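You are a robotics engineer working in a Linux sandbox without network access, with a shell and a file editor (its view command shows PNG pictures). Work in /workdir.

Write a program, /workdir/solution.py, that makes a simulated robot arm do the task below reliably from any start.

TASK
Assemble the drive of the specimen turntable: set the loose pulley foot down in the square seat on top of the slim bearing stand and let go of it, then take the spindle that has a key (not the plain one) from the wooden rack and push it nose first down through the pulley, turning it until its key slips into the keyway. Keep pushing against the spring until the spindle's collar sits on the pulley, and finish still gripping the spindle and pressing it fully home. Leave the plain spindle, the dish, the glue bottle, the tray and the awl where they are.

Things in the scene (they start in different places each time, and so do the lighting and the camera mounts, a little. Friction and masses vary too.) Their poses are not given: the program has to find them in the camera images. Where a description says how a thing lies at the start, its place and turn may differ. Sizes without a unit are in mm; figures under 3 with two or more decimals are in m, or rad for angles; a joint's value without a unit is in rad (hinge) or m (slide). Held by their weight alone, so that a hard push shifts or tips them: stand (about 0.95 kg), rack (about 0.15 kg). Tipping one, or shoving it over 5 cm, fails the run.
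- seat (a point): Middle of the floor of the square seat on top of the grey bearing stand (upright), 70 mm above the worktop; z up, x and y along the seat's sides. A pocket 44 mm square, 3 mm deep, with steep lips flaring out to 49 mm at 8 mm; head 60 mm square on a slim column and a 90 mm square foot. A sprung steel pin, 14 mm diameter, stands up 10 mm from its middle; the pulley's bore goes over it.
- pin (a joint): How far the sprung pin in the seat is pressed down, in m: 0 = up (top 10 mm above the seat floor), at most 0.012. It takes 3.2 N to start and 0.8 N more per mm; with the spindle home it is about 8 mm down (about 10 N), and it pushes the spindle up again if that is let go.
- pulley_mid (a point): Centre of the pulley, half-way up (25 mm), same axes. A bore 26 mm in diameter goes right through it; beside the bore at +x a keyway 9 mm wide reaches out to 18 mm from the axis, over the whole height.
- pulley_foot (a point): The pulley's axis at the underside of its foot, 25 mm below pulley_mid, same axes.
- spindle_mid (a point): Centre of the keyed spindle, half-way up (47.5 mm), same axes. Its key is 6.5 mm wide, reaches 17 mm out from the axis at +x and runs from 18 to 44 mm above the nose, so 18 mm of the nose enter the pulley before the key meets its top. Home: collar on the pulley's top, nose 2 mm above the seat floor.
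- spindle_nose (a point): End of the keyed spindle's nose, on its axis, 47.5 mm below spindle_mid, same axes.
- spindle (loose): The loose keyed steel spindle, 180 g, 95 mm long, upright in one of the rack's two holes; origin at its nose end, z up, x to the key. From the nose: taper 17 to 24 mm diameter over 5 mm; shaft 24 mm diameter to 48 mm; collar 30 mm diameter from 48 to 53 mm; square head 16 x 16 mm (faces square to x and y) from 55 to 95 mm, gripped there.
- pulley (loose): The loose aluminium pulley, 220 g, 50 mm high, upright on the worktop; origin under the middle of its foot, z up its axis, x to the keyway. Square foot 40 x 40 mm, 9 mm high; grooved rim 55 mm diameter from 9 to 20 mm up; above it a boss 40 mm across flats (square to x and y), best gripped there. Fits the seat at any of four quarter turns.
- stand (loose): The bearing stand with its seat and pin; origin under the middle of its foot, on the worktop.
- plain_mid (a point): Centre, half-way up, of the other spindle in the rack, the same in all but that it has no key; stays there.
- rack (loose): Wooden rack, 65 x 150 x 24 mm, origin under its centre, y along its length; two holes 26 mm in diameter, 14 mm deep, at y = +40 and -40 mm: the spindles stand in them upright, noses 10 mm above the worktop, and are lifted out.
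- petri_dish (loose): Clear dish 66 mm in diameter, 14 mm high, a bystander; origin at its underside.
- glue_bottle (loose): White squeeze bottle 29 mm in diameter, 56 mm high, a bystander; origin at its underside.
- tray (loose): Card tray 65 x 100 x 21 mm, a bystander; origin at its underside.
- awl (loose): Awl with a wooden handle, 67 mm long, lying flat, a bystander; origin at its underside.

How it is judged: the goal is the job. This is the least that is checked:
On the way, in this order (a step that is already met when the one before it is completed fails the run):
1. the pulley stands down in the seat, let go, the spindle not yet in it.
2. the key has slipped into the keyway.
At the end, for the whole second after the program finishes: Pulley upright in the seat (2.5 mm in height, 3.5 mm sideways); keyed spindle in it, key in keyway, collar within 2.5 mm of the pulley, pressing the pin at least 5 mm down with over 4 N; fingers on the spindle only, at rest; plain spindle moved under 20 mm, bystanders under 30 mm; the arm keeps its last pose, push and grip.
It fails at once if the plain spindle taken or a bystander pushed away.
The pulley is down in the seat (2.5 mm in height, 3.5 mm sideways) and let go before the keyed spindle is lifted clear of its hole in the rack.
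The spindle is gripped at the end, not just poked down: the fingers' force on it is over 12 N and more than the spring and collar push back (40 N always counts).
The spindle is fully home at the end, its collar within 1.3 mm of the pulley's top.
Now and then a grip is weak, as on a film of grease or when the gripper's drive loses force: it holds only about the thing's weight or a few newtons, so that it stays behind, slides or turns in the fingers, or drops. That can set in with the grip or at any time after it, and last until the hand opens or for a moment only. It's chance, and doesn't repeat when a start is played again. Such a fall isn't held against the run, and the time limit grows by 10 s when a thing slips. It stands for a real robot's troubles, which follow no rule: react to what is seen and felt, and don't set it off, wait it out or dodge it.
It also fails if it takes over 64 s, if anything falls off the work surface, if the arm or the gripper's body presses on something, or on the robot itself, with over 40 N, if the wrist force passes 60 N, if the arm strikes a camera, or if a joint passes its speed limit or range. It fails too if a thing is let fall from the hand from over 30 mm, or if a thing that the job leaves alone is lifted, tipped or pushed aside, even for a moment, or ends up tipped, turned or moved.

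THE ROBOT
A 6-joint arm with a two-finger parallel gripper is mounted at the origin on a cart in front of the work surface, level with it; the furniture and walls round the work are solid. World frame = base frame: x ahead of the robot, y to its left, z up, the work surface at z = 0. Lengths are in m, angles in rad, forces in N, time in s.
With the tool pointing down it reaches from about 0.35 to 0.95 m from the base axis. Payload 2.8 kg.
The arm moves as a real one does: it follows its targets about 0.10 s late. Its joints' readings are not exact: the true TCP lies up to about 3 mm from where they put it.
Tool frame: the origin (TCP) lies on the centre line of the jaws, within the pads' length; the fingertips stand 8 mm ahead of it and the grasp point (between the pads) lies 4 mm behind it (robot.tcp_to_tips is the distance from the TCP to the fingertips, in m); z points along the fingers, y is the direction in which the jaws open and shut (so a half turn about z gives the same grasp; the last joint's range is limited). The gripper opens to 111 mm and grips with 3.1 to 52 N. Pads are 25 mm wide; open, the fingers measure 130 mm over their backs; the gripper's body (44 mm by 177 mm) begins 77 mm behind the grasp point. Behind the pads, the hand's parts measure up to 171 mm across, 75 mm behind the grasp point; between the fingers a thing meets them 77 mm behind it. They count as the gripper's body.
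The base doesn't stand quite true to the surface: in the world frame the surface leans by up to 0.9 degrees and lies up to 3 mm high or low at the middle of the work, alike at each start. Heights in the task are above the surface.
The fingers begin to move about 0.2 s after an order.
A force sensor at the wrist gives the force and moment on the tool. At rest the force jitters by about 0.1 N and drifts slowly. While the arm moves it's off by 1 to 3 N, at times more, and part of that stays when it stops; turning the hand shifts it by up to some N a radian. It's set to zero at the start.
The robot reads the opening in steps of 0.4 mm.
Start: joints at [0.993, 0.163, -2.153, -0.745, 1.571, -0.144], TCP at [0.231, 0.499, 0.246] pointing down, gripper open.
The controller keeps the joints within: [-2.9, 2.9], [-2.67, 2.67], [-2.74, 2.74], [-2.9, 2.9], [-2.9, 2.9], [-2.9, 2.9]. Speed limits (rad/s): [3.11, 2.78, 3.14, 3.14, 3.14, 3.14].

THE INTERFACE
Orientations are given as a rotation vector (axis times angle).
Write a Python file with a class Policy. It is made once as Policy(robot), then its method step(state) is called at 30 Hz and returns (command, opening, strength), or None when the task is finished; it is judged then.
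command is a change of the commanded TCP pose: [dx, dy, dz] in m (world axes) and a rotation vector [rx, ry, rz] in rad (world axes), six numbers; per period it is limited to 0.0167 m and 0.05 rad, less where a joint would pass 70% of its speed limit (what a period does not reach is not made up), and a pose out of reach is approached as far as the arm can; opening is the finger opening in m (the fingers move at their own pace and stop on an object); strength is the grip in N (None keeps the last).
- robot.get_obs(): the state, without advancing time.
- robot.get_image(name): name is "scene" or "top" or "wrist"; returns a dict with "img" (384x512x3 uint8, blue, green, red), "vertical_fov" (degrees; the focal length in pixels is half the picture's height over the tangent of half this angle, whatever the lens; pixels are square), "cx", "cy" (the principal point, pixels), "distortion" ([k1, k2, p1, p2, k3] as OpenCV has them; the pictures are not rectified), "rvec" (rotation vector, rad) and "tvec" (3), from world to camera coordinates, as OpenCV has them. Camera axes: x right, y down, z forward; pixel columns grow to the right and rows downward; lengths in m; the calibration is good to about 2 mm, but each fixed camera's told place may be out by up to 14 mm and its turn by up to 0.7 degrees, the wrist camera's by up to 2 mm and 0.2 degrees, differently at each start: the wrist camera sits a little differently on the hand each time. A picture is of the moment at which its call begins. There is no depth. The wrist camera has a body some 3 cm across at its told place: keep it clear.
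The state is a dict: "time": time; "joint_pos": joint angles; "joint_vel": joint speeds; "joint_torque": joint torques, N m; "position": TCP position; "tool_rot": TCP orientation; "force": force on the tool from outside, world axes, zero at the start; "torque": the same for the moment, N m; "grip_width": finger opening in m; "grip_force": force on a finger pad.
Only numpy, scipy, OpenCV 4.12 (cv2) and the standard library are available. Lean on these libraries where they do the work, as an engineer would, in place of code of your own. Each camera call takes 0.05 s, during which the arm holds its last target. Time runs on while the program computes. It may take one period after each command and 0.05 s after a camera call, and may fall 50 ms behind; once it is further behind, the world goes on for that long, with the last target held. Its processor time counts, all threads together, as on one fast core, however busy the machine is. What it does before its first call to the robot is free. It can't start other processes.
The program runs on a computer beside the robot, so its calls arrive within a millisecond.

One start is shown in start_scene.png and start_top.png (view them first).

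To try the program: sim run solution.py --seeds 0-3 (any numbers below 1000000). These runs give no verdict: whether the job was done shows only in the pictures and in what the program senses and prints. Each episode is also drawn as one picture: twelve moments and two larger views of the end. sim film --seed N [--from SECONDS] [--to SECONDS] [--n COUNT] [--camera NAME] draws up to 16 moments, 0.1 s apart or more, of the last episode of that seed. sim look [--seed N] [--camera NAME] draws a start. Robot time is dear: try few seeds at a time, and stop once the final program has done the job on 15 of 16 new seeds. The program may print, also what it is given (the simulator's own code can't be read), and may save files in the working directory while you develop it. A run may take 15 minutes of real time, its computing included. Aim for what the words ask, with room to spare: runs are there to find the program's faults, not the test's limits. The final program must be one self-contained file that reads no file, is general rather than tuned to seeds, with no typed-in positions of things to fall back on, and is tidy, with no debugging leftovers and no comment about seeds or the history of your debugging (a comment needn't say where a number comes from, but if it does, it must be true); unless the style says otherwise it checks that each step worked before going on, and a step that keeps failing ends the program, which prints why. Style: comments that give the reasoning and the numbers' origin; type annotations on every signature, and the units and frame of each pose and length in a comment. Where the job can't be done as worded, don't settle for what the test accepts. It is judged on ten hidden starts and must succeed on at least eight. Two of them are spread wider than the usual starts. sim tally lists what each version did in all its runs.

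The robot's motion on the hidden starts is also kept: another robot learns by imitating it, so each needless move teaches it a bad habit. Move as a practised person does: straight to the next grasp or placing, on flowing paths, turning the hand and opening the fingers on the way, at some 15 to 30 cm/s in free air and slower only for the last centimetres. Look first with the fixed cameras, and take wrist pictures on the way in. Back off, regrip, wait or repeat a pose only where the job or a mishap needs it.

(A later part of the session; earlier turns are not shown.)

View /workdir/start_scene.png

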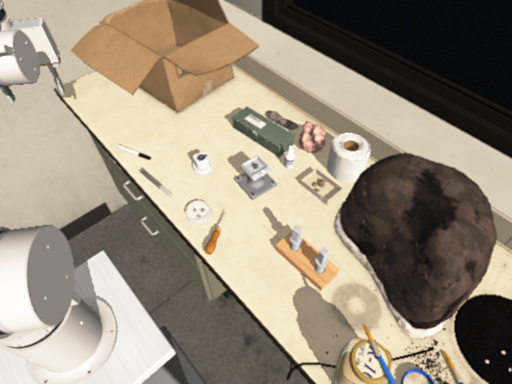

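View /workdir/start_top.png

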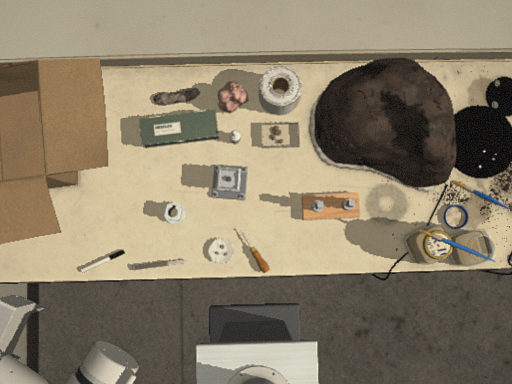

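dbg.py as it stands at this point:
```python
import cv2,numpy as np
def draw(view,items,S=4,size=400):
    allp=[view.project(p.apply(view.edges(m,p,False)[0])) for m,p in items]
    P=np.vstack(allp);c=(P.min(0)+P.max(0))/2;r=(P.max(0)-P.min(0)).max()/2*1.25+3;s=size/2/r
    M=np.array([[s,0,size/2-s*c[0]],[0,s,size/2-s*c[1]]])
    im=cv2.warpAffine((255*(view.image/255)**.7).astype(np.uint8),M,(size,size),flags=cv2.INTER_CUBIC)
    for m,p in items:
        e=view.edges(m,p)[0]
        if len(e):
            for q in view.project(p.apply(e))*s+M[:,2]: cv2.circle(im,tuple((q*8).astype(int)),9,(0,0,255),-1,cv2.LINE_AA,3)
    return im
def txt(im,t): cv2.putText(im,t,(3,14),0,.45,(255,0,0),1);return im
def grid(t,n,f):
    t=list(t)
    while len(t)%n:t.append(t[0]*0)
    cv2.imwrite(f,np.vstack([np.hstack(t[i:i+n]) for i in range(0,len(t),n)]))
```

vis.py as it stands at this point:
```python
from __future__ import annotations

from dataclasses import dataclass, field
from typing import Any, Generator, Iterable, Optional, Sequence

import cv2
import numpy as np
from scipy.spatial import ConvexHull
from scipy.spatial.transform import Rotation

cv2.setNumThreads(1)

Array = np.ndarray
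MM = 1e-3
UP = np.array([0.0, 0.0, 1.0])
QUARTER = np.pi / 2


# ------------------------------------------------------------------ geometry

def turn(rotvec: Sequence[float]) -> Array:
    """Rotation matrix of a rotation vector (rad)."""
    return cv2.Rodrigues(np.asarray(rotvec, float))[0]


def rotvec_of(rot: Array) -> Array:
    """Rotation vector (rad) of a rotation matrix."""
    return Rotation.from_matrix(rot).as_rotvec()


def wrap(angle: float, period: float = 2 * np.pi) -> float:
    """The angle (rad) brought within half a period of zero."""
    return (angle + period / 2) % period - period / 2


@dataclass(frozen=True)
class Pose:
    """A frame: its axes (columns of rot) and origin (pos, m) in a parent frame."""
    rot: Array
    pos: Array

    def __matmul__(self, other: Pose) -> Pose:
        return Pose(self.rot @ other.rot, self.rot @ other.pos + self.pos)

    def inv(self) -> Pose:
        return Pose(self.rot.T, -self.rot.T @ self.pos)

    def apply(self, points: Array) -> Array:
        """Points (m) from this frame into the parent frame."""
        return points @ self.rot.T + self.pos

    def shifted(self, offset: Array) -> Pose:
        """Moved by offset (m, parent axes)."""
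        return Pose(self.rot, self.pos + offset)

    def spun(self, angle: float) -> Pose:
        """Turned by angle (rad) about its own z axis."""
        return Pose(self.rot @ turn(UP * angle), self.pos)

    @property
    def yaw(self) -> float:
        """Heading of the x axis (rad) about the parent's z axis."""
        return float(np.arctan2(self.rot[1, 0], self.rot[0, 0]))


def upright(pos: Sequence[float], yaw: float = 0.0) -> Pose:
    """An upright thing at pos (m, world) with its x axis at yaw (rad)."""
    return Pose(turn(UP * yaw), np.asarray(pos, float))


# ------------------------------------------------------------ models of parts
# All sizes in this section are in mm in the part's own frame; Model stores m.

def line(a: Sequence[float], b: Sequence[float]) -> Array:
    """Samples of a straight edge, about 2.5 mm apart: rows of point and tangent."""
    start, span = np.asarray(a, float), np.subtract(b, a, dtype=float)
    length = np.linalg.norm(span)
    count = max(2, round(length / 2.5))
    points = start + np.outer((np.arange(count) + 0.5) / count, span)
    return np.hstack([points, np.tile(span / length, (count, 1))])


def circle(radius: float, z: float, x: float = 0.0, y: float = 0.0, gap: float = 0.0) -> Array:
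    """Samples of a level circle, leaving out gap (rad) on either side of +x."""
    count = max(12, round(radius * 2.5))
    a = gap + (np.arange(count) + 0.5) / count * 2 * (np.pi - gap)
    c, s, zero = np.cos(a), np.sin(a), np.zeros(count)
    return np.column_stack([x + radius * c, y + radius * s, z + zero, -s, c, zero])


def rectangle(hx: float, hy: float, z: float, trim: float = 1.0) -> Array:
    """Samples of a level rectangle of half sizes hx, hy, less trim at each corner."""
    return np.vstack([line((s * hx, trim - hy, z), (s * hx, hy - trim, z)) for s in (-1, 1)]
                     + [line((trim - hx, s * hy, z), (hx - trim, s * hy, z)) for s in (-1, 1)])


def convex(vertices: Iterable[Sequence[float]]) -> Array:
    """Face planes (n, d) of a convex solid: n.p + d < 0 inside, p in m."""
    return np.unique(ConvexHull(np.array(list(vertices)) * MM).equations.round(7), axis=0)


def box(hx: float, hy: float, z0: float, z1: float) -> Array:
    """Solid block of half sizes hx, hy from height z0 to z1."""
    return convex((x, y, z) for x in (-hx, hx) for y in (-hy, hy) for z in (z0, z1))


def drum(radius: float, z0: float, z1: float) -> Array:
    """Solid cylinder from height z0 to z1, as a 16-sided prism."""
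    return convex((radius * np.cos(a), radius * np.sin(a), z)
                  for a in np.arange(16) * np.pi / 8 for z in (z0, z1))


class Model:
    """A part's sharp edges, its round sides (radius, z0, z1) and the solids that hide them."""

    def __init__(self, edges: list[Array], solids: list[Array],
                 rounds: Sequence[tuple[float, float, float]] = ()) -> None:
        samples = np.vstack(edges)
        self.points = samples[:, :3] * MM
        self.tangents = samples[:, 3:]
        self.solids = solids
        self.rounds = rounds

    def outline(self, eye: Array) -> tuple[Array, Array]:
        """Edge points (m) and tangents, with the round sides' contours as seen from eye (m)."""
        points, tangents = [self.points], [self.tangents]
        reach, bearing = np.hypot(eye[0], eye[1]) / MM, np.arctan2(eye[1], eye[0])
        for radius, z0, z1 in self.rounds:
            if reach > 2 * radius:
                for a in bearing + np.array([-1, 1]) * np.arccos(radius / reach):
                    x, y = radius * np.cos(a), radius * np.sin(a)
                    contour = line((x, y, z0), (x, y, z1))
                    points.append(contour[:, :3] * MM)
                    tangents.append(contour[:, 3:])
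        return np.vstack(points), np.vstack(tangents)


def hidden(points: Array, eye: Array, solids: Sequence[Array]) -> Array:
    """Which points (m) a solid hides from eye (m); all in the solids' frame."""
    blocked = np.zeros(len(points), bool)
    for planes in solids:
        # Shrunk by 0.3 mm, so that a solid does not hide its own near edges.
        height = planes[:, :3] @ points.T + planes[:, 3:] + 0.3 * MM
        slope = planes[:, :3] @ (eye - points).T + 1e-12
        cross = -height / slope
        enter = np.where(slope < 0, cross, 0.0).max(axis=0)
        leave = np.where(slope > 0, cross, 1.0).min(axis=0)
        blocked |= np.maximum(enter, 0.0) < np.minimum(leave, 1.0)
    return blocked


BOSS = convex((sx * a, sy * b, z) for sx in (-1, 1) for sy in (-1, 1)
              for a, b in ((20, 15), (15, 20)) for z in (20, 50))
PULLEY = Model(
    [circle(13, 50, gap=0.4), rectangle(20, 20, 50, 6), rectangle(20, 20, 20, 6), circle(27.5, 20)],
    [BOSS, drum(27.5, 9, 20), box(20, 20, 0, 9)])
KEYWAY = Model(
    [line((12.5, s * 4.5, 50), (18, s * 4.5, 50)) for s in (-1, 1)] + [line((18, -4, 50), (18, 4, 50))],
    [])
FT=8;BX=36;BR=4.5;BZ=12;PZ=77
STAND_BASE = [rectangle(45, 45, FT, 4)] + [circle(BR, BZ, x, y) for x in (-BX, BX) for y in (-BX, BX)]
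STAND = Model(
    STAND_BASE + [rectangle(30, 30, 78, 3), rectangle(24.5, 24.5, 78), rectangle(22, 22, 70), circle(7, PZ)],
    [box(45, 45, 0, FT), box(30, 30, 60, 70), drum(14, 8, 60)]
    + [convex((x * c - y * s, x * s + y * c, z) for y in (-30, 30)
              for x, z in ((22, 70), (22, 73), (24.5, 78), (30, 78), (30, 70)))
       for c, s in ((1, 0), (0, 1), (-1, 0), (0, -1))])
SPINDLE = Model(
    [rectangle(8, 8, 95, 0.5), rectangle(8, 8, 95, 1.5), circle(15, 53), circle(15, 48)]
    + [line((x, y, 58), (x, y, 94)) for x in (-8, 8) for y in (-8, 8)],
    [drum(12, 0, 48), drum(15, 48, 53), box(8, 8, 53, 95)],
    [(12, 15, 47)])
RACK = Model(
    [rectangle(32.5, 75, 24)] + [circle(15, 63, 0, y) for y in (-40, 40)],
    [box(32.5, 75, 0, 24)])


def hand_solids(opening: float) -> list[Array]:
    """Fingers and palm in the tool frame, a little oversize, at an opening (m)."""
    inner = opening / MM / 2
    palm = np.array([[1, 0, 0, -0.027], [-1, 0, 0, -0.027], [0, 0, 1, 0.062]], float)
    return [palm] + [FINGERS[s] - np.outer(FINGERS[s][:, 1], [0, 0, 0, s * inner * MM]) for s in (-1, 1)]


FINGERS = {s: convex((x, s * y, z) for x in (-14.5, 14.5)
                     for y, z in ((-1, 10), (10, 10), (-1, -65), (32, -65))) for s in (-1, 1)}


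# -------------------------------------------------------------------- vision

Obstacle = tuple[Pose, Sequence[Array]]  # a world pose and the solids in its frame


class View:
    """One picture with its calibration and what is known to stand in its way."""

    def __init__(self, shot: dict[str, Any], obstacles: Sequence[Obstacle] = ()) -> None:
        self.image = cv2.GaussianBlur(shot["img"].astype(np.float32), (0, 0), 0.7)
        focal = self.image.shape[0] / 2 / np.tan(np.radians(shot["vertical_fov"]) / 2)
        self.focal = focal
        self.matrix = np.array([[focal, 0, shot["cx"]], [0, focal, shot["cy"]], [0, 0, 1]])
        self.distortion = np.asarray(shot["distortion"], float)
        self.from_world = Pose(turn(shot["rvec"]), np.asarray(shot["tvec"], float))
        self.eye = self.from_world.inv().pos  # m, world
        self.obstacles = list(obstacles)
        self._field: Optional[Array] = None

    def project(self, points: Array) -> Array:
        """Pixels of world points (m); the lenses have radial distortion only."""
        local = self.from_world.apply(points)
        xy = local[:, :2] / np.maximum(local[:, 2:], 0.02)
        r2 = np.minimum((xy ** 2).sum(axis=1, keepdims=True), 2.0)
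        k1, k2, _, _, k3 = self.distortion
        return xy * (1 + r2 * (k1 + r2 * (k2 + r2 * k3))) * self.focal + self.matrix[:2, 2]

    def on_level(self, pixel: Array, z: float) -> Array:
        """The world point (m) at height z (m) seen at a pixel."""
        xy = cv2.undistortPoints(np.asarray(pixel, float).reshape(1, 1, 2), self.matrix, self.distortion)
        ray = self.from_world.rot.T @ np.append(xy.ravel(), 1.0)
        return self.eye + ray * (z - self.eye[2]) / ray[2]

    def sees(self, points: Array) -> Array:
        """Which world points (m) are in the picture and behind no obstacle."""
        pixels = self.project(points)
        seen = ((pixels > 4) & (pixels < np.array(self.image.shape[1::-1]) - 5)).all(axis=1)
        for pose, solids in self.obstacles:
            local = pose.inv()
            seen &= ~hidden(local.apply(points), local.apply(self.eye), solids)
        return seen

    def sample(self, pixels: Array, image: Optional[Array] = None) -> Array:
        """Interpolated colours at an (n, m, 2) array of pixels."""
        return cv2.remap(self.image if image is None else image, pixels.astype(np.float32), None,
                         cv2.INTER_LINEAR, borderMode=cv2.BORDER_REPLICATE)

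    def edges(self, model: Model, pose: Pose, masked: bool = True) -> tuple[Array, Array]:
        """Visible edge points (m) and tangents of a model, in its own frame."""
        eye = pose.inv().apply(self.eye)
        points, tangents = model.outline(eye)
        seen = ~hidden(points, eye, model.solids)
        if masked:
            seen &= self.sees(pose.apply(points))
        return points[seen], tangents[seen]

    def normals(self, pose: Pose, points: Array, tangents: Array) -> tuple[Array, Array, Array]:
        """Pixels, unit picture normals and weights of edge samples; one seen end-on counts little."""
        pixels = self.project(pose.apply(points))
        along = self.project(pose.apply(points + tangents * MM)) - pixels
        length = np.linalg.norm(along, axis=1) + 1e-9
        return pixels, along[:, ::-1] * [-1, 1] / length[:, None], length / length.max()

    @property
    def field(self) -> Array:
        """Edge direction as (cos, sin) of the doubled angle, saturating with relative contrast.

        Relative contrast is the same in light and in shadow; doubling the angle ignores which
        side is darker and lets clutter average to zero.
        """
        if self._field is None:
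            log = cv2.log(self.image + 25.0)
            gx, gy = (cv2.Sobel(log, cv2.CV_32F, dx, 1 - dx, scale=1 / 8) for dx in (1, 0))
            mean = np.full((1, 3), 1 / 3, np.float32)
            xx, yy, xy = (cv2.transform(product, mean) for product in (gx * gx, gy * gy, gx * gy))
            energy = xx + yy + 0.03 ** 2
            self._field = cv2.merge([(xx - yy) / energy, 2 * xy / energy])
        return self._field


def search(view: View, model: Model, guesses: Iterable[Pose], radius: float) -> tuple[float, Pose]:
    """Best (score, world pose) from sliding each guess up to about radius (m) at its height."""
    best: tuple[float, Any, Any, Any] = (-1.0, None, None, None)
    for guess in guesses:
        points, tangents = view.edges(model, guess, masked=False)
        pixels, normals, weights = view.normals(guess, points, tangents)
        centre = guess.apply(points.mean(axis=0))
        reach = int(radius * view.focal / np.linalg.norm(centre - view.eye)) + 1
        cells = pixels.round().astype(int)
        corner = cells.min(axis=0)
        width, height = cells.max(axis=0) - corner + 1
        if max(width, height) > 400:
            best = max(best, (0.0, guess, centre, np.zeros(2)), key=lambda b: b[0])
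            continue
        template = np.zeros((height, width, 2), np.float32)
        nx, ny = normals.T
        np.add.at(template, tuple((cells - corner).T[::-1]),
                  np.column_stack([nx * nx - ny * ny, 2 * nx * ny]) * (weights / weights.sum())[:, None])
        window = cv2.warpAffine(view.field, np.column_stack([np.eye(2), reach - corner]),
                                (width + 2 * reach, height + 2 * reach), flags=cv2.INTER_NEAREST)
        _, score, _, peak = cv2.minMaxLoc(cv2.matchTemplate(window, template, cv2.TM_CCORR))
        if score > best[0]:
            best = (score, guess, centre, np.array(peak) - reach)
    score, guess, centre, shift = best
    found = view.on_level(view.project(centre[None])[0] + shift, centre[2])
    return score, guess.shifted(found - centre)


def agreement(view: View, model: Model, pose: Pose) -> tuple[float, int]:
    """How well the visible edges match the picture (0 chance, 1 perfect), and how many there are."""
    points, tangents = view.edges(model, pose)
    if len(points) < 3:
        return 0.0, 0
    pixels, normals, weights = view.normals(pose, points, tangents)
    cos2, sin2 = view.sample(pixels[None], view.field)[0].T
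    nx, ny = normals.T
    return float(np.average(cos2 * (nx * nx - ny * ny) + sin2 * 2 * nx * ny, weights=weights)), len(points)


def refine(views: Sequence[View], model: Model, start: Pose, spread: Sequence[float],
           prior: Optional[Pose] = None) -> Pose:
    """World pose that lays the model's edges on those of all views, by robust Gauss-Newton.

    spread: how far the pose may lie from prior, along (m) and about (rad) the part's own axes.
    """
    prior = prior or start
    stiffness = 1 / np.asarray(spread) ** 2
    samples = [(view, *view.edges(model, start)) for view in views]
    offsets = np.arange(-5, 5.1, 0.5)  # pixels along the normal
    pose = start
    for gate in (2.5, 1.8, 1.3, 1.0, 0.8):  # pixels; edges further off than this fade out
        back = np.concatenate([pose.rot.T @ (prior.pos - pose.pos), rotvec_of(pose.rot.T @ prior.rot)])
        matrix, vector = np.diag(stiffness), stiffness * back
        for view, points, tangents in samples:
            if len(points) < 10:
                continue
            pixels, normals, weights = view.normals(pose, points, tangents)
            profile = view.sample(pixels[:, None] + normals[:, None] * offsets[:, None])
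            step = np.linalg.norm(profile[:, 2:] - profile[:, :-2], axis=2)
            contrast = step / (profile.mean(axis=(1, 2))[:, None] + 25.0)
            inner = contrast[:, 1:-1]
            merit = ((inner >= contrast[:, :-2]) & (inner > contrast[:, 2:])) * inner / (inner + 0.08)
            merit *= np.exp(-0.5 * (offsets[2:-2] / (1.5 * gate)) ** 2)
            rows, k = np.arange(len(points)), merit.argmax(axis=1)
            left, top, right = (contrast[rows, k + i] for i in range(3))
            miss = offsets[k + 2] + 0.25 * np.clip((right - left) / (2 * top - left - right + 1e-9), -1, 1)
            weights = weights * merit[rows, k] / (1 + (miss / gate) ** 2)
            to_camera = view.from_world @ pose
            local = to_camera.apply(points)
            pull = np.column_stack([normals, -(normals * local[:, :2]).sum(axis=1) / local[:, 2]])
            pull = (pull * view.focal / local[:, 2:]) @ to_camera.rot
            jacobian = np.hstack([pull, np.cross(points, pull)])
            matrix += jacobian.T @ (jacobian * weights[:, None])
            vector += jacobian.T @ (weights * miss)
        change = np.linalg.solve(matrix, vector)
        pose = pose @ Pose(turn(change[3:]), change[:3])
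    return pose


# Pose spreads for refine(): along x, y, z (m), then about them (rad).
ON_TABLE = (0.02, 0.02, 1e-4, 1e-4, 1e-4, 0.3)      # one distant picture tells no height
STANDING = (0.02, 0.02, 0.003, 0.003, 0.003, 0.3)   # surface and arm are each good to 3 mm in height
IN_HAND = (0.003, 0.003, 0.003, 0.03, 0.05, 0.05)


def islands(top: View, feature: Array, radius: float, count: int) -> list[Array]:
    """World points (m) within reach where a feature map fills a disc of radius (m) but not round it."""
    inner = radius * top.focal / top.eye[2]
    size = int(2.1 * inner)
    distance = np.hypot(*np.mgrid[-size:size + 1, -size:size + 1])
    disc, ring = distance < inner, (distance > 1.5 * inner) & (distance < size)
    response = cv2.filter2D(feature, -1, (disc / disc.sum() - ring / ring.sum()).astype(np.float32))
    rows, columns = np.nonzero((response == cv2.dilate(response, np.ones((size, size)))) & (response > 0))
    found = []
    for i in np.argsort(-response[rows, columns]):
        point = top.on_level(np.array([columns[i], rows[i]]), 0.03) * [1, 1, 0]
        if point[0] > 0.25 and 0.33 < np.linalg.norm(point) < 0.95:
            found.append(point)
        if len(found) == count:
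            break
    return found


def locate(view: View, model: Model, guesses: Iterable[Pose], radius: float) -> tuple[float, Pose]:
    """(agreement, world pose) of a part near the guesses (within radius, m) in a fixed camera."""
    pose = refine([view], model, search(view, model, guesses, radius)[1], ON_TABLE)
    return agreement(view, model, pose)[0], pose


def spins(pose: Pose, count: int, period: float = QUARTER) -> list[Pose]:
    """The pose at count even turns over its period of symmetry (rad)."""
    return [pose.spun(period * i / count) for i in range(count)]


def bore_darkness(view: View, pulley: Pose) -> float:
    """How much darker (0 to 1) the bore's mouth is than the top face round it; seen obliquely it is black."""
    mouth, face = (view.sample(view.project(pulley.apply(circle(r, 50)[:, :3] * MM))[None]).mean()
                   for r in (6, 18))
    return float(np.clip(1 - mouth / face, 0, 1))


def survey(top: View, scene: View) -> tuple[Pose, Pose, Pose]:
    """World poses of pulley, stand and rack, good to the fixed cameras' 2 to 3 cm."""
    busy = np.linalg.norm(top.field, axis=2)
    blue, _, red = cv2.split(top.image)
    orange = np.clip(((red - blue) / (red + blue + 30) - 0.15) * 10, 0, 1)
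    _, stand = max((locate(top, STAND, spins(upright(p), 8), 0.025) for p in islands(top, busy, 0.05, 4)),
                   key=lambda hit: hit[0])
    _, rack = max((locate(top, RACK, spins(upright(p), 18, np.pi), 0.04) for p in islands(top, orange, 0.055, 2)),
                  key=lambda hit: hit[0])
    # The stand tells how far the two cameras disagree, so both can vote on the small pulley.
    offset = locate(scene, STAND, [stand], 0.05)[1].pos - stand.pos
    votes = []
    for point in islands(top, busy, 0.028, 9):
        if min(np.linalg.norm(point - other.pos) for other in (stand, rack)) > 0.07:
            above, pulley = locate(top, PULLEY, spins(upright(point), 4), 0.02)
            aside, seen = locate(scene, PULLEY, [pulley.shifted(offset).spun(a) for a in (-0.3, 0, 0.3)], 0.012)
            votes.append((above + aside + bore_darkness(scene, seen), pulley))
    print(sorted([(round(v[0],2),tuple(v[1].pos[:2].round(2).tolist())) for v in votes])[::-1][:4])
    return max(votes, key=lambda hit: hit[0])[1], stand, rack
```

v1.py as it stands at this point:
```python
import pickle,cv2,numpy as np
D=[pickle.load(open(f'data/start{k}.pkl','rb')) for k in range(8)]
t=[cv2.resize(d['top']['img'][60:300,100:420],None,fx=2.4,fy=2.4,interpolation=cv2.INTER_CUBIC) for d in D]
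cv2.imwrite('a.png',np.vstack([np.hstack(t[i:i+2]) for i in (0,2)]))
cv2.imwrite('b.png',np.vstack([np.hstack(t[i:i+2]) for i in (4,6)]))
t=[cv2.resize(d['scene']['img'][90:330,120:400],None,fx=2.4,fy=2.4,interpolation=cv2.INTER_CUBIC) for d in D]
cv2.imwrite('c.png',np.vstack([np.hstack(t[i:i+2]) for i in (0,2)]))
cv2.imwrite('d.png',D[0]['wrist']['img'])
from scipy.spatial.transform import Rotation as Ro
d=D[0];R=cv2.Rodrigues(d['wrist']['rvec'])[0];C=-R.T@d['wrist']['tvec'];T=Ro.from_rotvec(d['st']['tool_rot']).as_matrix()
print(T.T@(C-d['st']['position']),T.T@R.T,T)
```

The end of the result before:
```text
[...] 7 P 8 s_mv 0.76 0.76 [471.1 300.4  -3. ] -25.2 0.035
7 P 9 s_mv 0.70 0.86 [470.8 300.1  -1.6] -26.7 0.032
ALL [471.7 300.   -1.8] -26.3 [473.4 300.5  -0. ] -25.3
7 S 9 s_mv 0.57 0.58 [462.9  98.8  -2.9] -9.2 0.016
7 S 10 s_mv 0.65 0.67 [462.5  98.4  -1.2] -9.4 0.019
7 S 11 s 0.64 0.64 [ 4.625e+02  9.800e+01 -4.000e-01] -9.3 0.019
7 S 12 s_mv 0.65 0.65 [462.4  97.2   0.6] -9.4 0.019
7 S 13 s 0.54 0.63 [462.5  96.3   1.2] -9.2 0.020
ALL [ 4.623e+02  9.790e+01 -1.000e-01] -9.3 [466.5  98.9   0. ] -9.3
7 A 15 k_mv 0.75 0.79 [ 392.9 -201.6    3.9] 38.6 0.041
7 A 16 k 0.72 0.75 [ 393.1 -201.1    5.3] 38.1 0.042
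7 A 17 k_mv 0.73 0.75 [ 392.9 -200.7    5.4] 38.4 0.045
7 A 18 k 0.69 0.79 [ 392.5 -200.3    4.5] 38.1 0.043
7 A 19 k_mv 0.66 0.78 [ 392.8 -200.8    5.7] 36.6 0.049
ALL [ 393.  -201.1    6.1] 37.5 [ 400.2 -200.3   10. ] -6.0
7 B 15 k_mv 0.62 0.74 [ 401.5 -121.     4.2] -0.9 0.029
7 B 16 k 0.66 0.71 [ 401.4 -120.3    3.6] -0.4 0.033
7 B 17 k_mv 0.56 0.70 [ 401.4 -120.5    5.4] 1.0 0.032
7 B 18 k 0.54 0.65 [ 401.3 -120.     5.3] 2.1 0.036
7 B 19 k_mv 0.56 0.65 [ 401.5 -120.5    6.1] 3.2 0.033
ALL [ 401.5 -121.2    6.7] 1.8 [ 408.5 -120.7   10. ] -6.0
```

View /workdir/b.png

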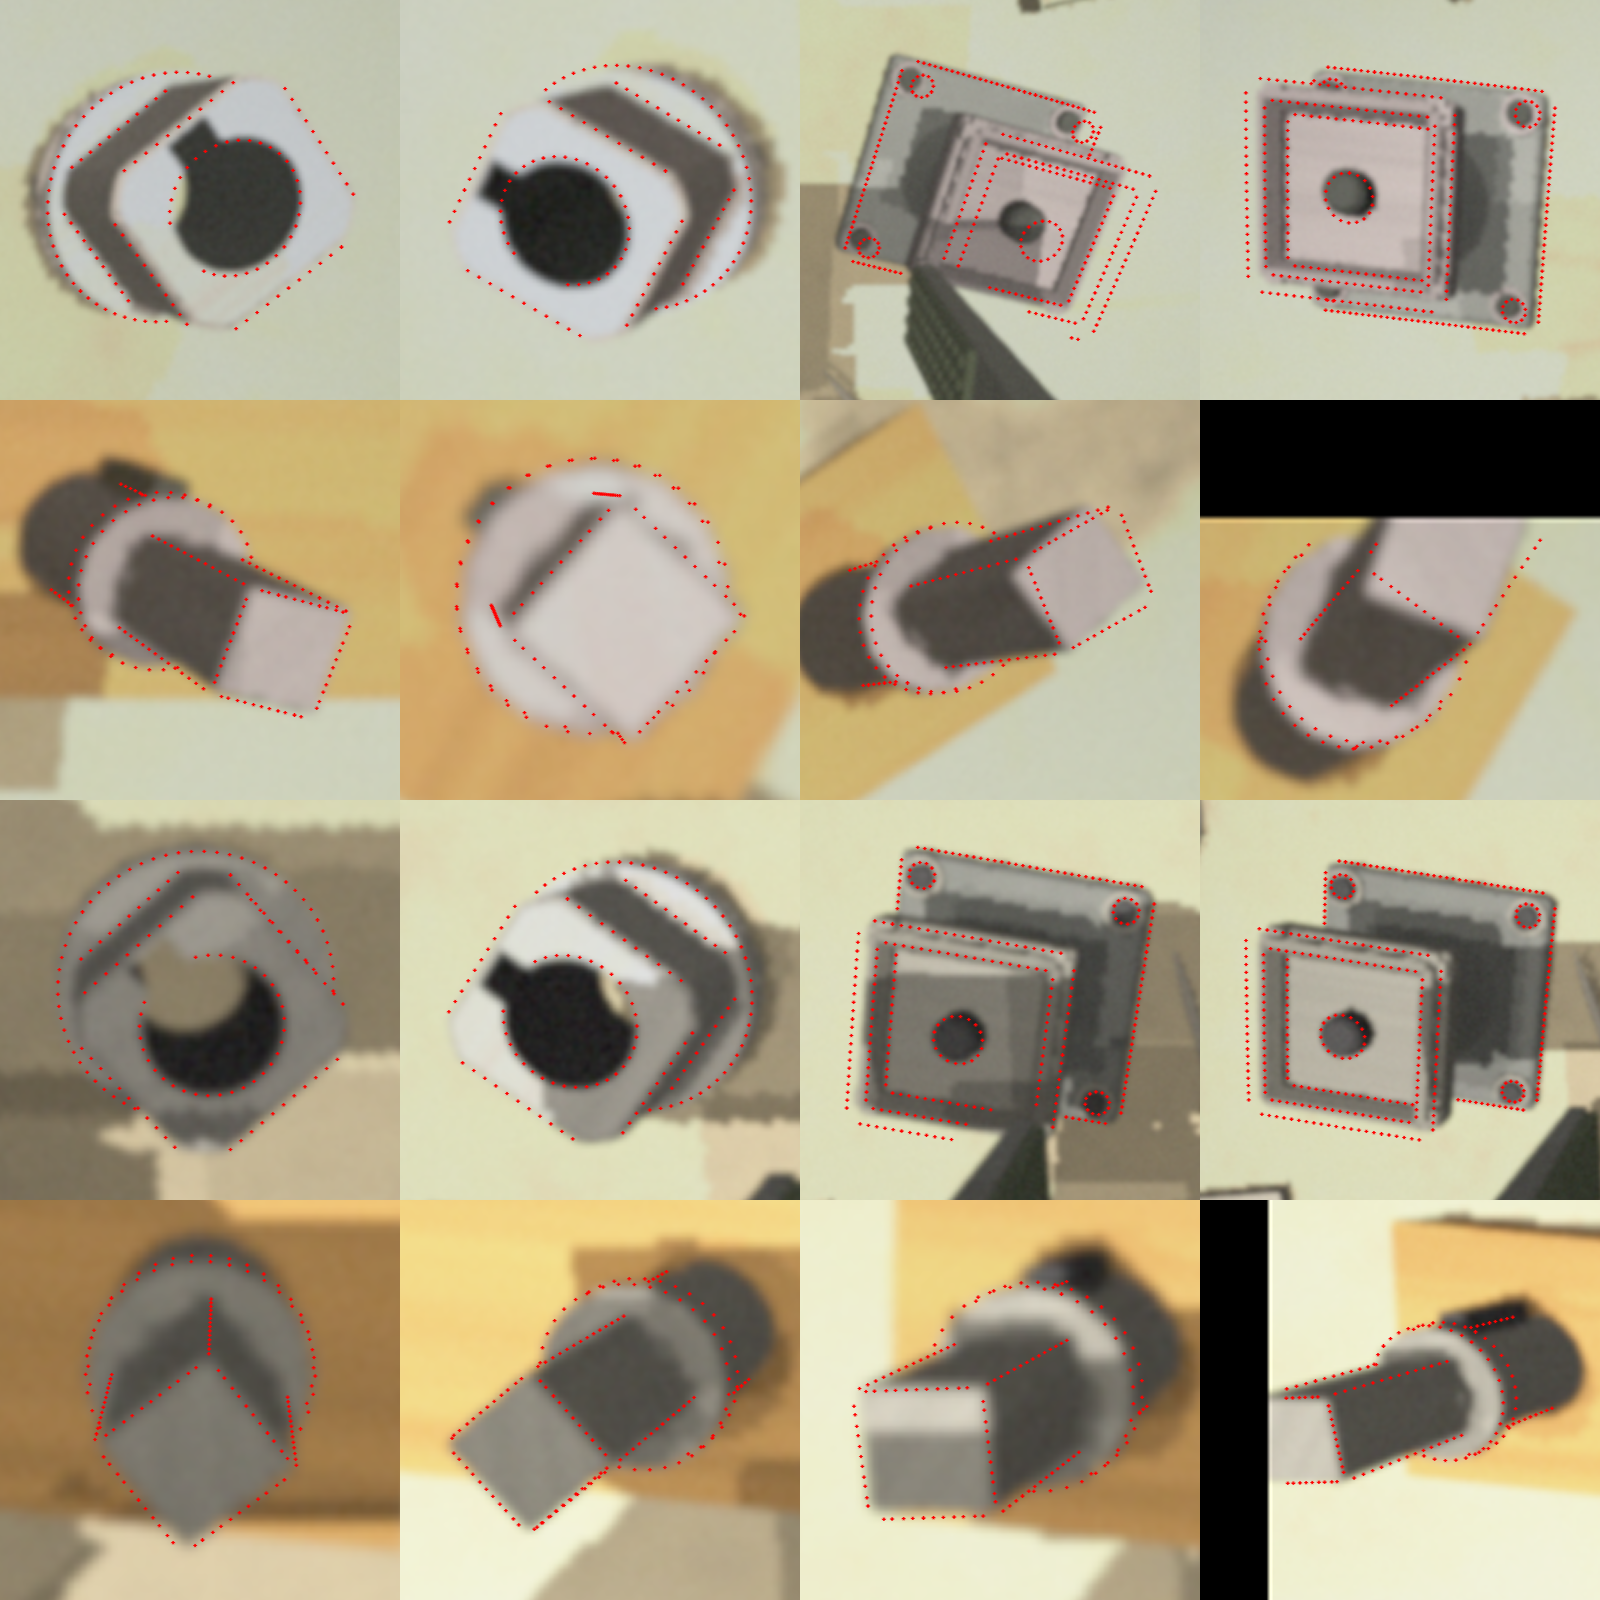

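```bash
cd /workdir; cat > t2.py <<'E'
from vis import *;from dbg import *;import pickle,time
from scipy.optimize import minimize
import vis
data=[]
for k,idx,p in ((0,range(8,20),upright((.5595,-.0168,-.005),np.radians(-14.3))),(7,range(6,15),upright((.4625,.0985,-.003),np.radians(-9.3)))):
    F=pickle.load(open(f'data/fly{k}.pkl','rb'))
    V=[View(l['im'],[(Pose(turn(l['st']['tool_rot']),l['st']['position']),hand_solids(l['st']['grip_width']))]) for l in F['log']]
    data.append([[V[i] for i in idx],p])
def score(edges,D=None):
    m=Model(edges,[]);tot=0
    for V,p in (D or data):
        for v in V:
            eye=p.inv().apply(v.eye)
            ok=v.sees(p.apply(m.points))&~hidden(m.points,eye,[box(29,29,60,70)])
            if ok.sum()<3:continue
            px,n,w=v.normals(p,m.points[ok],m.tangents[ok])
            pr=v.sample(px[:,None]+n[:,None]*np.array([-.6,.6])[:,None])
            c=np.linalg.norm(pr[:,0]-pr[:,1],axis=1)/(pr.mean((1,2))+25)
            tot+=(np.sqrt(c)).mean()*ok.mean()
    return tot
def bolts(b,r,z): return [circle(r,z,x,y) for x in(-b,b) for y in(-b,b)]
par=dict(ft=8,b=36,r=4.5,bz=12,pz=77,pr=7)
def full(): return [rectangle(45,45,par['ft'],5),rectangle(22,22,70),circle(par['pr'],par['pz']),circle(par['pr'],par['pz'])]+bolts(par['b'],par['r'],par['bz'])*2
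for it in range(2):
    for d in data:
        f=lambda x:-score(full(),[[d[0],d[1]@upright(x[:3]*1e-3,x[3]*.02)]])
        r=minimize(f,np.zeros(4),method='Nelder-Mead',options=dict(initial_simplex=np.vstack([np.zeros(4),np.eye(4)]),xatol=.05,fatol=.01));d[1]=d[1]@upright(r.x[:3]*1e-3,r.x[3]*.02);print(d[1].pos)
    x=minimize(lambda x:-score(bolts(*x)),[par['b'],par['r'],par['bz']],method='Nelder-Mead').x;par['b'],par['r'],par['bz']=x
    x=minimize(lambda x:-score([circle(*x)]),[par['pr'],par['pz']],method='Nelder-Mead').x;par['pr'],par['pz']=x
    print(par,minimize(lambda x:-score([rectangle(x[0],x[0],x[1],5)]),[45,8],method='Nelder-Mead').x)
H=np.arange(20,32,.5);Z=np.arange(58,84,1.)
M=np.array([[score([rectangle(h,h,z,4)]) for h in H] for z in Z])
print('  ',*[f'{h:4.1f}' for h in H])
for z,r in zip(Z,M):print(int(z),*[f'{int(a*10):4d}' for a in r])
m=Model(full()+[rectangle(27,27,78)],[box(29,29,60,70)])
grid([draw(v,[(m,p)],size=500) for V,p in data for v in V[3:9:2]],3,'b.png')
E
python3 t2.py
```

View /workdir/b.png

```text
[ 0.55965345 -0.01700245 -0.00570072]
[ 0.46223425  0.09922878 -0.00234293]
{'ft': 8, 'b': np.float64(35.988684731574125), 'r': np.float64(4.752159869243233), 'bz': np.float64(12.550692801079004), 'pz': np.float64(73.52778540039441), 'pr': np.float64(7.577940648840743)} [45.43568471  4.7822708 ]
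[ 0.55968829 -0.01675595 -0.00561424]
[ 0.46219597  0.09914597 -0.0023083 ]
{'ft': 8, 'b': np.float64(35.979312089167195), 'r': np.float64(4.771903250607705), 'bz': np.float64(12.7138130160726), 'pz': np.float64(72.90187859852352), 'pr': np.float64(7.436432141656148)} [45.47525108  4.80041943]
   20.0 20.5 21.0 21.5 22.0 22.5 23.0 23.5 24.0 24.5 25.0 25.5 26.0 26.5 27.0 27.5 28.0 28.5 29.0 29.5 30.0 30.5 31.0 31.5
58    0    0    0    0    0    0    0    0    0    0    0    0    0    0    0    3    8   23   26   27   25   26   28   31
59    0    0    0    0    0    0    0    0    0    0    0    0    0    0    0    0    2   20   26   29   28   30   30   31
60    0    0    0    0    0    0    0    0    0    0    0    0    0    0    0    0    0    0   27   29   32   33   34   34
61    0    0    0    0    0    0    0    0    0    0    0    0    0    0    0    0    0    0   26   29   34   36   36   35
62    0    0    0    0    0    0    0    0    0    0    0    0    0    0    0    0    0    0   27   29   35   39   39   37
63    0    0    0    0    0    0    0    0    0    0    0    0    0    0    0    0    0    0   28   31   36   39   40   40
64    0    0    0    0    0    0    0    0    0    0    0    0    0    0    0    0    0    0   30   34   39   40   42   46
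65    0    0    0    0    0    0    0    0    0    0    0    0    0    0    0    0    0    0   33   39   42   42   47   52
66    0    0    0    0    0    0    0    0    0    0    0    0    0    0    0    0    0    0   37   44   46   51   53   53
67    0    0    0    0    0    0    0    0    0    0    0    0    0    0    0    0    0    0   38   51   57   61   58   54
68    0    0    0    0    0    0    0    0    0    0    0    0    0    0    0    0    0    0   43   60   68   66   61   55
69    0    0    0    0    0    0    0    0    0    0    0    0    0    0    0    0    0    0   47   68   70   69   64   57
70   39   52   64   72   74   73   64   52   49   51   55   54   52   48   47   50   52   53   58   66   69   69   64   57
71   43   56   67   74   72   63   54   52   52   50   52   53   51   48   46   52   57   57   57   62   66   67   63   56
72   48   60   68   70   63   54   50   52   52   49   51   53   53   51   48   50   59   61   59   59   61   62   59   53
73   52   60   62   60   57   53   46   46   50   50   52   55   57   55   52   51   57   61   59   57   56   55   53   48
74   52   53   54   53   55   51   42   41   48   51   54   58   61   59   55   53   55   57   56   53   52   51   48   44
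75   48   47   47   50   52   47   40   39   48   53   57   60   62   61   59   56   53   53   51   48   46   46   45   42
76   44   42   43   45   46   44   40   43   49   56   59   59   59   60   61   58   53   49   46   43   40   41   43   42
77   40   39   39   41   41   41   42   50   54   58   60   58   54   56   59   58   53   46   41   38   37   37   39   40
78   37   36   36   38   38   40   46   56   60   59   60   57   50   50   54   54   51   46   39   36   36   36   36   37
79   34   35   35   36   38   42   50   60   62   59   58   55   48   45   47   47   46   45   40   37   35   35   34   35
80   32   34   36   38   41   45   53   61   62   59   55   52   46   42   40   40   41   42   40   38   36   35   33   33
81   32   35   38   41   44   47   53   60   61   58   52   48   44   40   35   35   37   38   39   37   37   35   34   33
82   33   37   42   45   46   47   52   58   58   55   49   42   41   39   34   32   34   35   36   36   35   35   35   33
83   36   41   45   47   46   47   50   54   55   51   45   38   37   37   34   31   32   33   34   34   33   33   34   34
```

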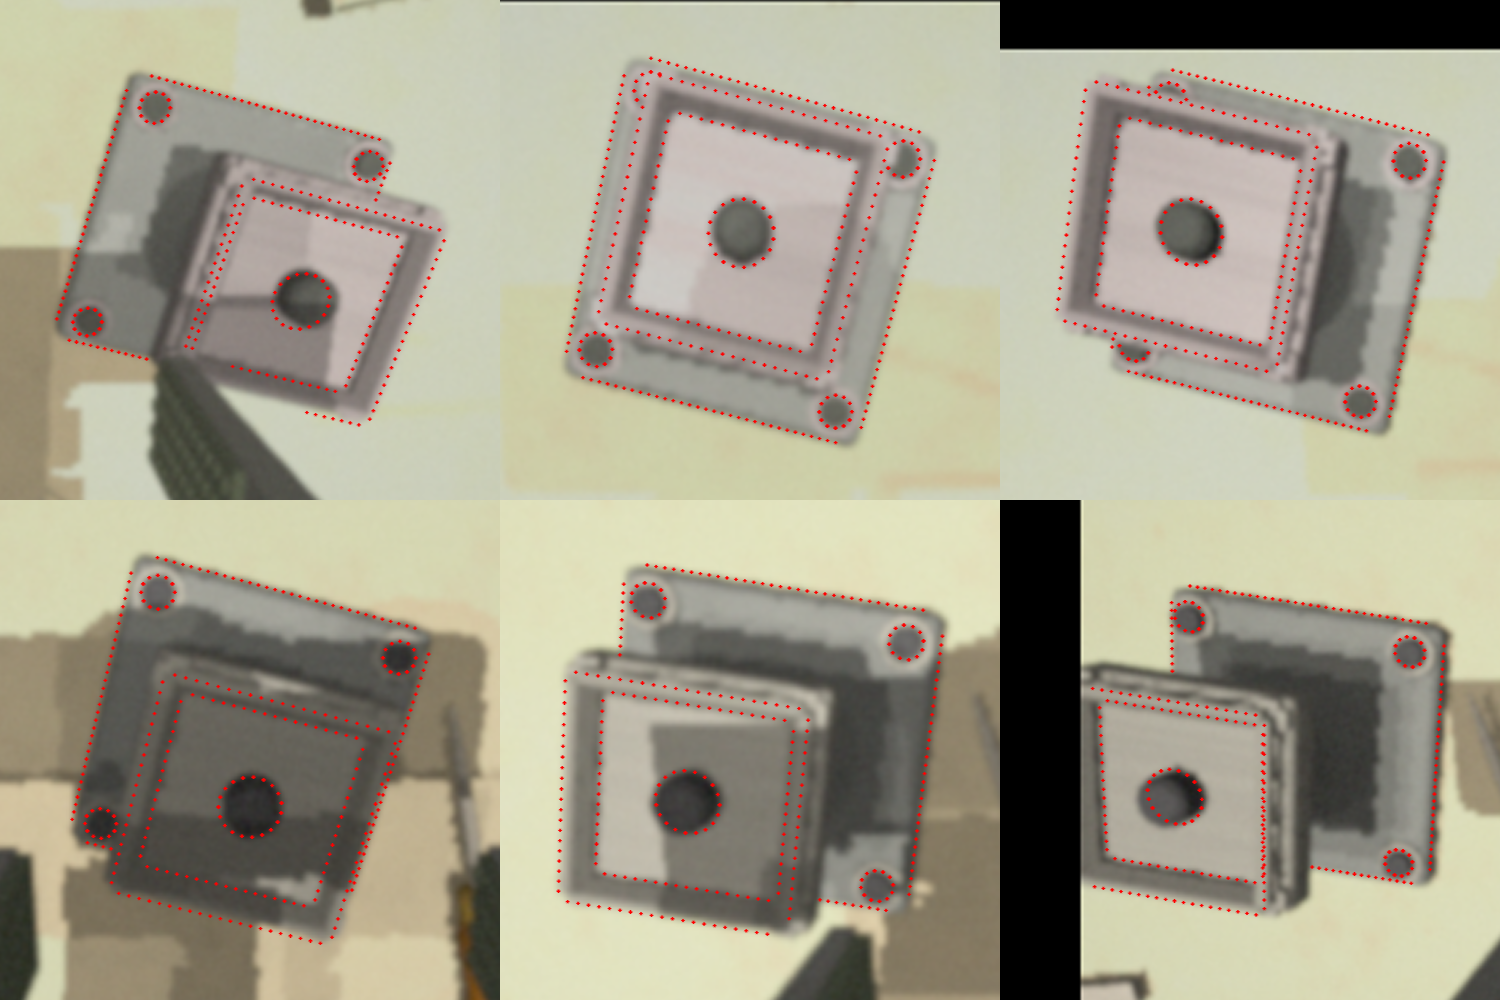

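```bash
cd /workdir; python3 - <<'E'
s=open('vis.py').read()
a=s.index('FT=8;');b=s.index('SPINDLE = Model(')
s=s[:a]+'''# The foot's thickness, its four bolts and the lips' outer edge were measured in wrist pictures.
STAND = Model(
    [rectangle(45, 45, 8, 5), rectangle(30, 30, 69, 4), rectangle(26.5, 26.5, 77.5, 2),
     rectangle(22, 22, 70), circle(7.3, 73.5)]
    + [circle(4.7, 12.5, x, y) for x in (-36, 36) for y in (-36, 36)],
    [box(45, 45, 0, 8), box(30, 30, 60, 69)]
    + [convex((x * c - y * s, x * s + y * c, z) for y in (-26, 26)
              for x, z in ((22, 69), (22, 73), (24.5, 78), (26.5, 77.5), (26.5, 69)))
       for c, s in ((1, 0), (0, 1), (-1, 0), (0, -1))])
'''+s[b:]
s=s.replace("circle(15, 53), circle(15, 48)]","circle(15, 53)]")
s+='''

def facets(points: Array, normals: Array, area: float) -> tuple[Array, Array]:
    """Surface samples (given in mm, each standing for area mm^2): points (m) and area vectors (m^2)."""
    return np.array(points, float) * MM, np.array(normals, float) * area * MM ** 2


# The key's three upright faces, kept a little inside their edges, and the shaft beside it.
KEY_SKIN = facets(*zip(*[(p + (z,), n) for z in np.arange(20.0, 43, 2) for p, n in
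                         [((17, y), (1, 0, 0)) for y in (-2, 0, 2)]
                         + [((x, s * 3.25), (0, s, 0)) for x in (13.5, 15.5) for s in (-1, 1)]]), 4.5)
SHAFT_SKIN = facets(*zip(*[((12 * np.cos(a), 12 * np.sin(a), z), (np.cos(a), np.sin(a), 0))
                           for z in np.arange(18.0, 46, 4) for a in np.arange(24) * np.pi / 12]), 12.5)


def skin_colours(view: View, pose: Pose, skin: tuple[Array, Array]) -> tuple[Array, Array]:
    """Brightness of a spindle's visible surface samples, and the pixels each one covers."""
    points, areas = skin
    eye = pose.inv().apply(view.eye)
    rays = eye - points
    cover = (rays * areas).sum(axis=1) * view.focal ** 2 / np.linalg.norm(rays, axis=1) ** 3
    seen = (cover > 0) & ~hidden(points, eye, SPINDLE.solids) & view.sees(pose.apply(points))
    return view.sample(view.project(pose.apply(points))[None])[0].mean(axis=1)[seen], cover[seen]
'''
open('vis.py','w').write(s)
E
cat > t3.py <<'E'
from vis import *;from dbg import *;import pickle,time
def wq(v,w,q):
    i=np.argsort(v);c=np.cumsum(w[i]);return v[i][np.searchsorted(c,q*c[-1])]
def rep(v,p):
    sv,sw=skin_colours(v,p,SHAFT_SKIN)
    if sw.sum()<5:return 'none'
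    ref=wq(sv,sw,.6);r=f'ref {ref:.0f} {sw.sum():.0f}|'
    for j in range(4):
        kv,kw=skin_colours(v,p.spun(j*QUARTER),KEY_SKIN)
        r+=f' {wq(kv,kw,.5)/ref:.2f}/{wq(kv,kw,.25)/ref:.2f}({kw.sum():3.0f})' if len(kv) else '      ---      '
    return r
out=[]
for k in (0,7):
    F=pickle.load(open(f'data/fly{k}.pkl','rb'));top=View(F['top']);sc=View(F['scene']);P,S,R=survey(top,sc)
    V=[View(l['im'],[(Pose(turn(l['st']['tool_rot']),l['st']['position']),hand_solids(l['st']['grip_width']))]) for l in F['log']]
    for y in (.04,-.04):
        for i,v in enumerate(V):
            if len(v.edges(RACK,R)[0])<.4*len(v.edges(RACK,R,False)[0]):continue
            r=refine([v],RACK,search(v,RACK,[R],.03)[1],STANDING);p0=r@upright((0,y,.01))
            if len(v.edges(SPINDLE,p0)[0])<.5*len(v.edges(SPINDLE,p0,False)[0]):continue
            p=refine([v],SPINDLE,search(v,SPINDLE,spins(p0,6),.003)[1],(.002,.002,.0003,.003,.003,.3));p=p.spun(wrap(p.yaw+.1,QUARTER)-.1-p.yaw)
            print(k,y,i,f'{agreement(v,RACK,r)[0]:.2f} {agreement(v,SPINDLE,p)[0]:.2f}',(p0.pos*1e3).round(1),((p.pos-p0.pos)*1e3).round(1),round(np.degrees(p.yaw),1),rep(v,p))
for k in range(8):
    d=pickle.load(open(f'data/start{k}.pkl','rb'));top=View(d['top']);sc=View(d['scene']);P,S,R=survey(top,sc)
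    r=locate(sc,RACK,[R],.04)[1]
    for y in (.04,-.04):
        c=sc.project((r@upright((0,y,.055))).pos[None])[0]
        x=cv2.getRectSubPix(d['scene']['img'],(40,40),tuple(c));out.append(txt(cv2.resize(x,(320,320),interpolation=cv2.INTER_CUBIC),str(k)))
grid(out,4,'b.png')
E
python3 t3.py | grep -v '^\[('
```

View /workdir/b.png

```text
0 0.04 13 0.80 0.79 [ 478.4 -199.1   11.3] [-0.1  1.7 -0.1] -15.1 ref 43 316| 1.09/0.67( 56) 0.98/0.97( 85) 2.66/2.29( 56)      ---      
0 0.04 14 0.79 0.75 [ 478.2 -200.    11.4] [ 0.3  1.7 -0. ] -15.5 ref 46 326| 1.50/0.69( 61) 0.99/0.96( 93) 2.79/2.37( 57)      ---      
0 0.04 15 0.69 0.77 [ 475.4 -202.8    3.5] [ 0.7 -0.5 -0. ] -13.8 ref 45 269| 0.86/0.69( 65) 0.98/0.95( 88) 2.04/1.91( 41)      ---      
0 0.04 16 0.60 0.67 [ 477.7 -197.7   10. ] [ 0.2 -3.1 -0.1] -15.0 ref 46 232| 1.02/0.70( 65) 1.17/0.95( 85) 2.73/2.16( 32)      ---      
0 0.04 17 0.69 0.77 [ 476.5 -202.1    7.2] [ 0.  -0.8 -0.1] -14.5 ref 52 79| 1.03/0.77( 43) 2.27/1.36( 47)      ---            ---      
0 0.04 18 0.79 0.73 [ 475.  -202.9    4. ] [ 0.8  0.4 -0.1] -11.9 none
0 0.04 19 0.84 0.71 [ 475.  -202.9    4.4] [ 0.3  0.5 -0. ] -14.0 none
0 -0.04 15 0.69 0.73 [ 474.7 -282.8    3.5] [ 0.5 -0.3  0. ] -2.2 ref 43 368| 2.90/2.65( 80) 0.94/0.93(108) 3.09/2.72( 57)      ---      
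0 -0.04 16 0.60 0.66 [ 475.9 -277.7    9.9] [ 0.1 -0.7  0. ] -24.9 ref 44 372| 3.00/2.89( 65) 0.98/0.97(102) 3.08/2.84( 66)      ---      
0 -0.04 17 0.69 0.67 [ 476.  -282.1    7.1] [ 0.1  0.7 -0.1] 8.5 ref 42 293| 2.65/1.62( 83) 1.05/0.99( 96) 2.69/2.02( 13)      ---      
0 -0.04 18 0.79 0.79 [ 474.4 -282.9    3.9] [ 0.7 -0.3 -0. ] 9.5 ref 44 152| 2.86/2.00( 52) 1.26/0.99( 63) 3.32/3.31(  8)      ---      
0 -0.04 19 0.84 0.87 [ 474.4 -282.9    4.4] [ 0.8 -0.2 -0. ] 9.0 ref 46 115| 2.87/2.24( 42) 1.49/0.99( 55) 3.13/3.11( 17)      ---      
7 0.04 15 0.69 0.79 [ 393.1 -200.9    7.3] [ 1.  -0.3 -0.1] 38.5 ref 41 114| 1.63/1.21( 53) 1.64/1.56( 17)      ---       1.92/1.67( 40)
7 0.04 16 0.65 0.72 [ 394.8 -201.2    9. ] [-0.7 -0.1 -0.1] 38.3 ref 54 51| 1.64/1.34( 37)      ---            ---       1.64/1.46( 36)
7 0.04 17 0.75 0.75 [ 392.7 -201.2    8. ] [ 0.9 -0.1 -0. ] -50.7 ref 47 121| 1.63/1.21( 51) 2.37/2.00( 33)      ---       1.27/1.23( 24)
7 0.04 18 0.72 0.84 [ 392.7 -201.     7.6] [ 0.6 -0.5 -0.1] 37.7 ref 46 224| 2.42/2.30( 47)      ---       1.56/1.46( 50) 1.16/0.99( 72)
7 0.04 19 0.72 0.85 [ 392.7 -201.     7.6] [ 0.6 -0.7 -0. ] 36.1 ref 45 253| 2.45/2.30( 49)      ---       1.61/1.50( 54) 1.04/0.98( 79)
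7 -0.04 15 0.69 0.73 [ 401.7 -121.4    7.3] [ 0.6 -0.4 -0.1] -1.0 ref 38 142| 0.71/0.48( 61)      ---            ---       1.44/1.13( 58)
7 -0.04 16 0.65 0.70 [ 403.  -121.6    9. ] [-0.3 -0.7 -0.1] -0.8 ref 41 171| 0.75/0.46( 59)      ---            ---       1.23/1.01( 67)
7 -0.04 17 0.75 0.72 [ 401.4 -121.7    8. ] [ 0.5 -0.3 -0.1] 1.2 ref 42 289| 0.50/0.43( 71)      ---       3.83/3.55( 39) 1.00/0.96( 92)
7 -0.04 18 0.72 0.72 [ 401.2 -121.5    7.7] [ 0.5 -0.2 -0.1] 2.7 ref 42 365| 0.63/0.40( 77)      ---       3.93/3.76( 58) 1.00/0.99(107)
7 -0.04 19 0.72 0.73 [ 401.2 -121.4    7.7] [ 0.6 -0.2 -0. ] 3.2 ref 42 365| 0.75/0.40( 74)      ---       3.93/3.72( 58) 0.98/0.96(105)
```

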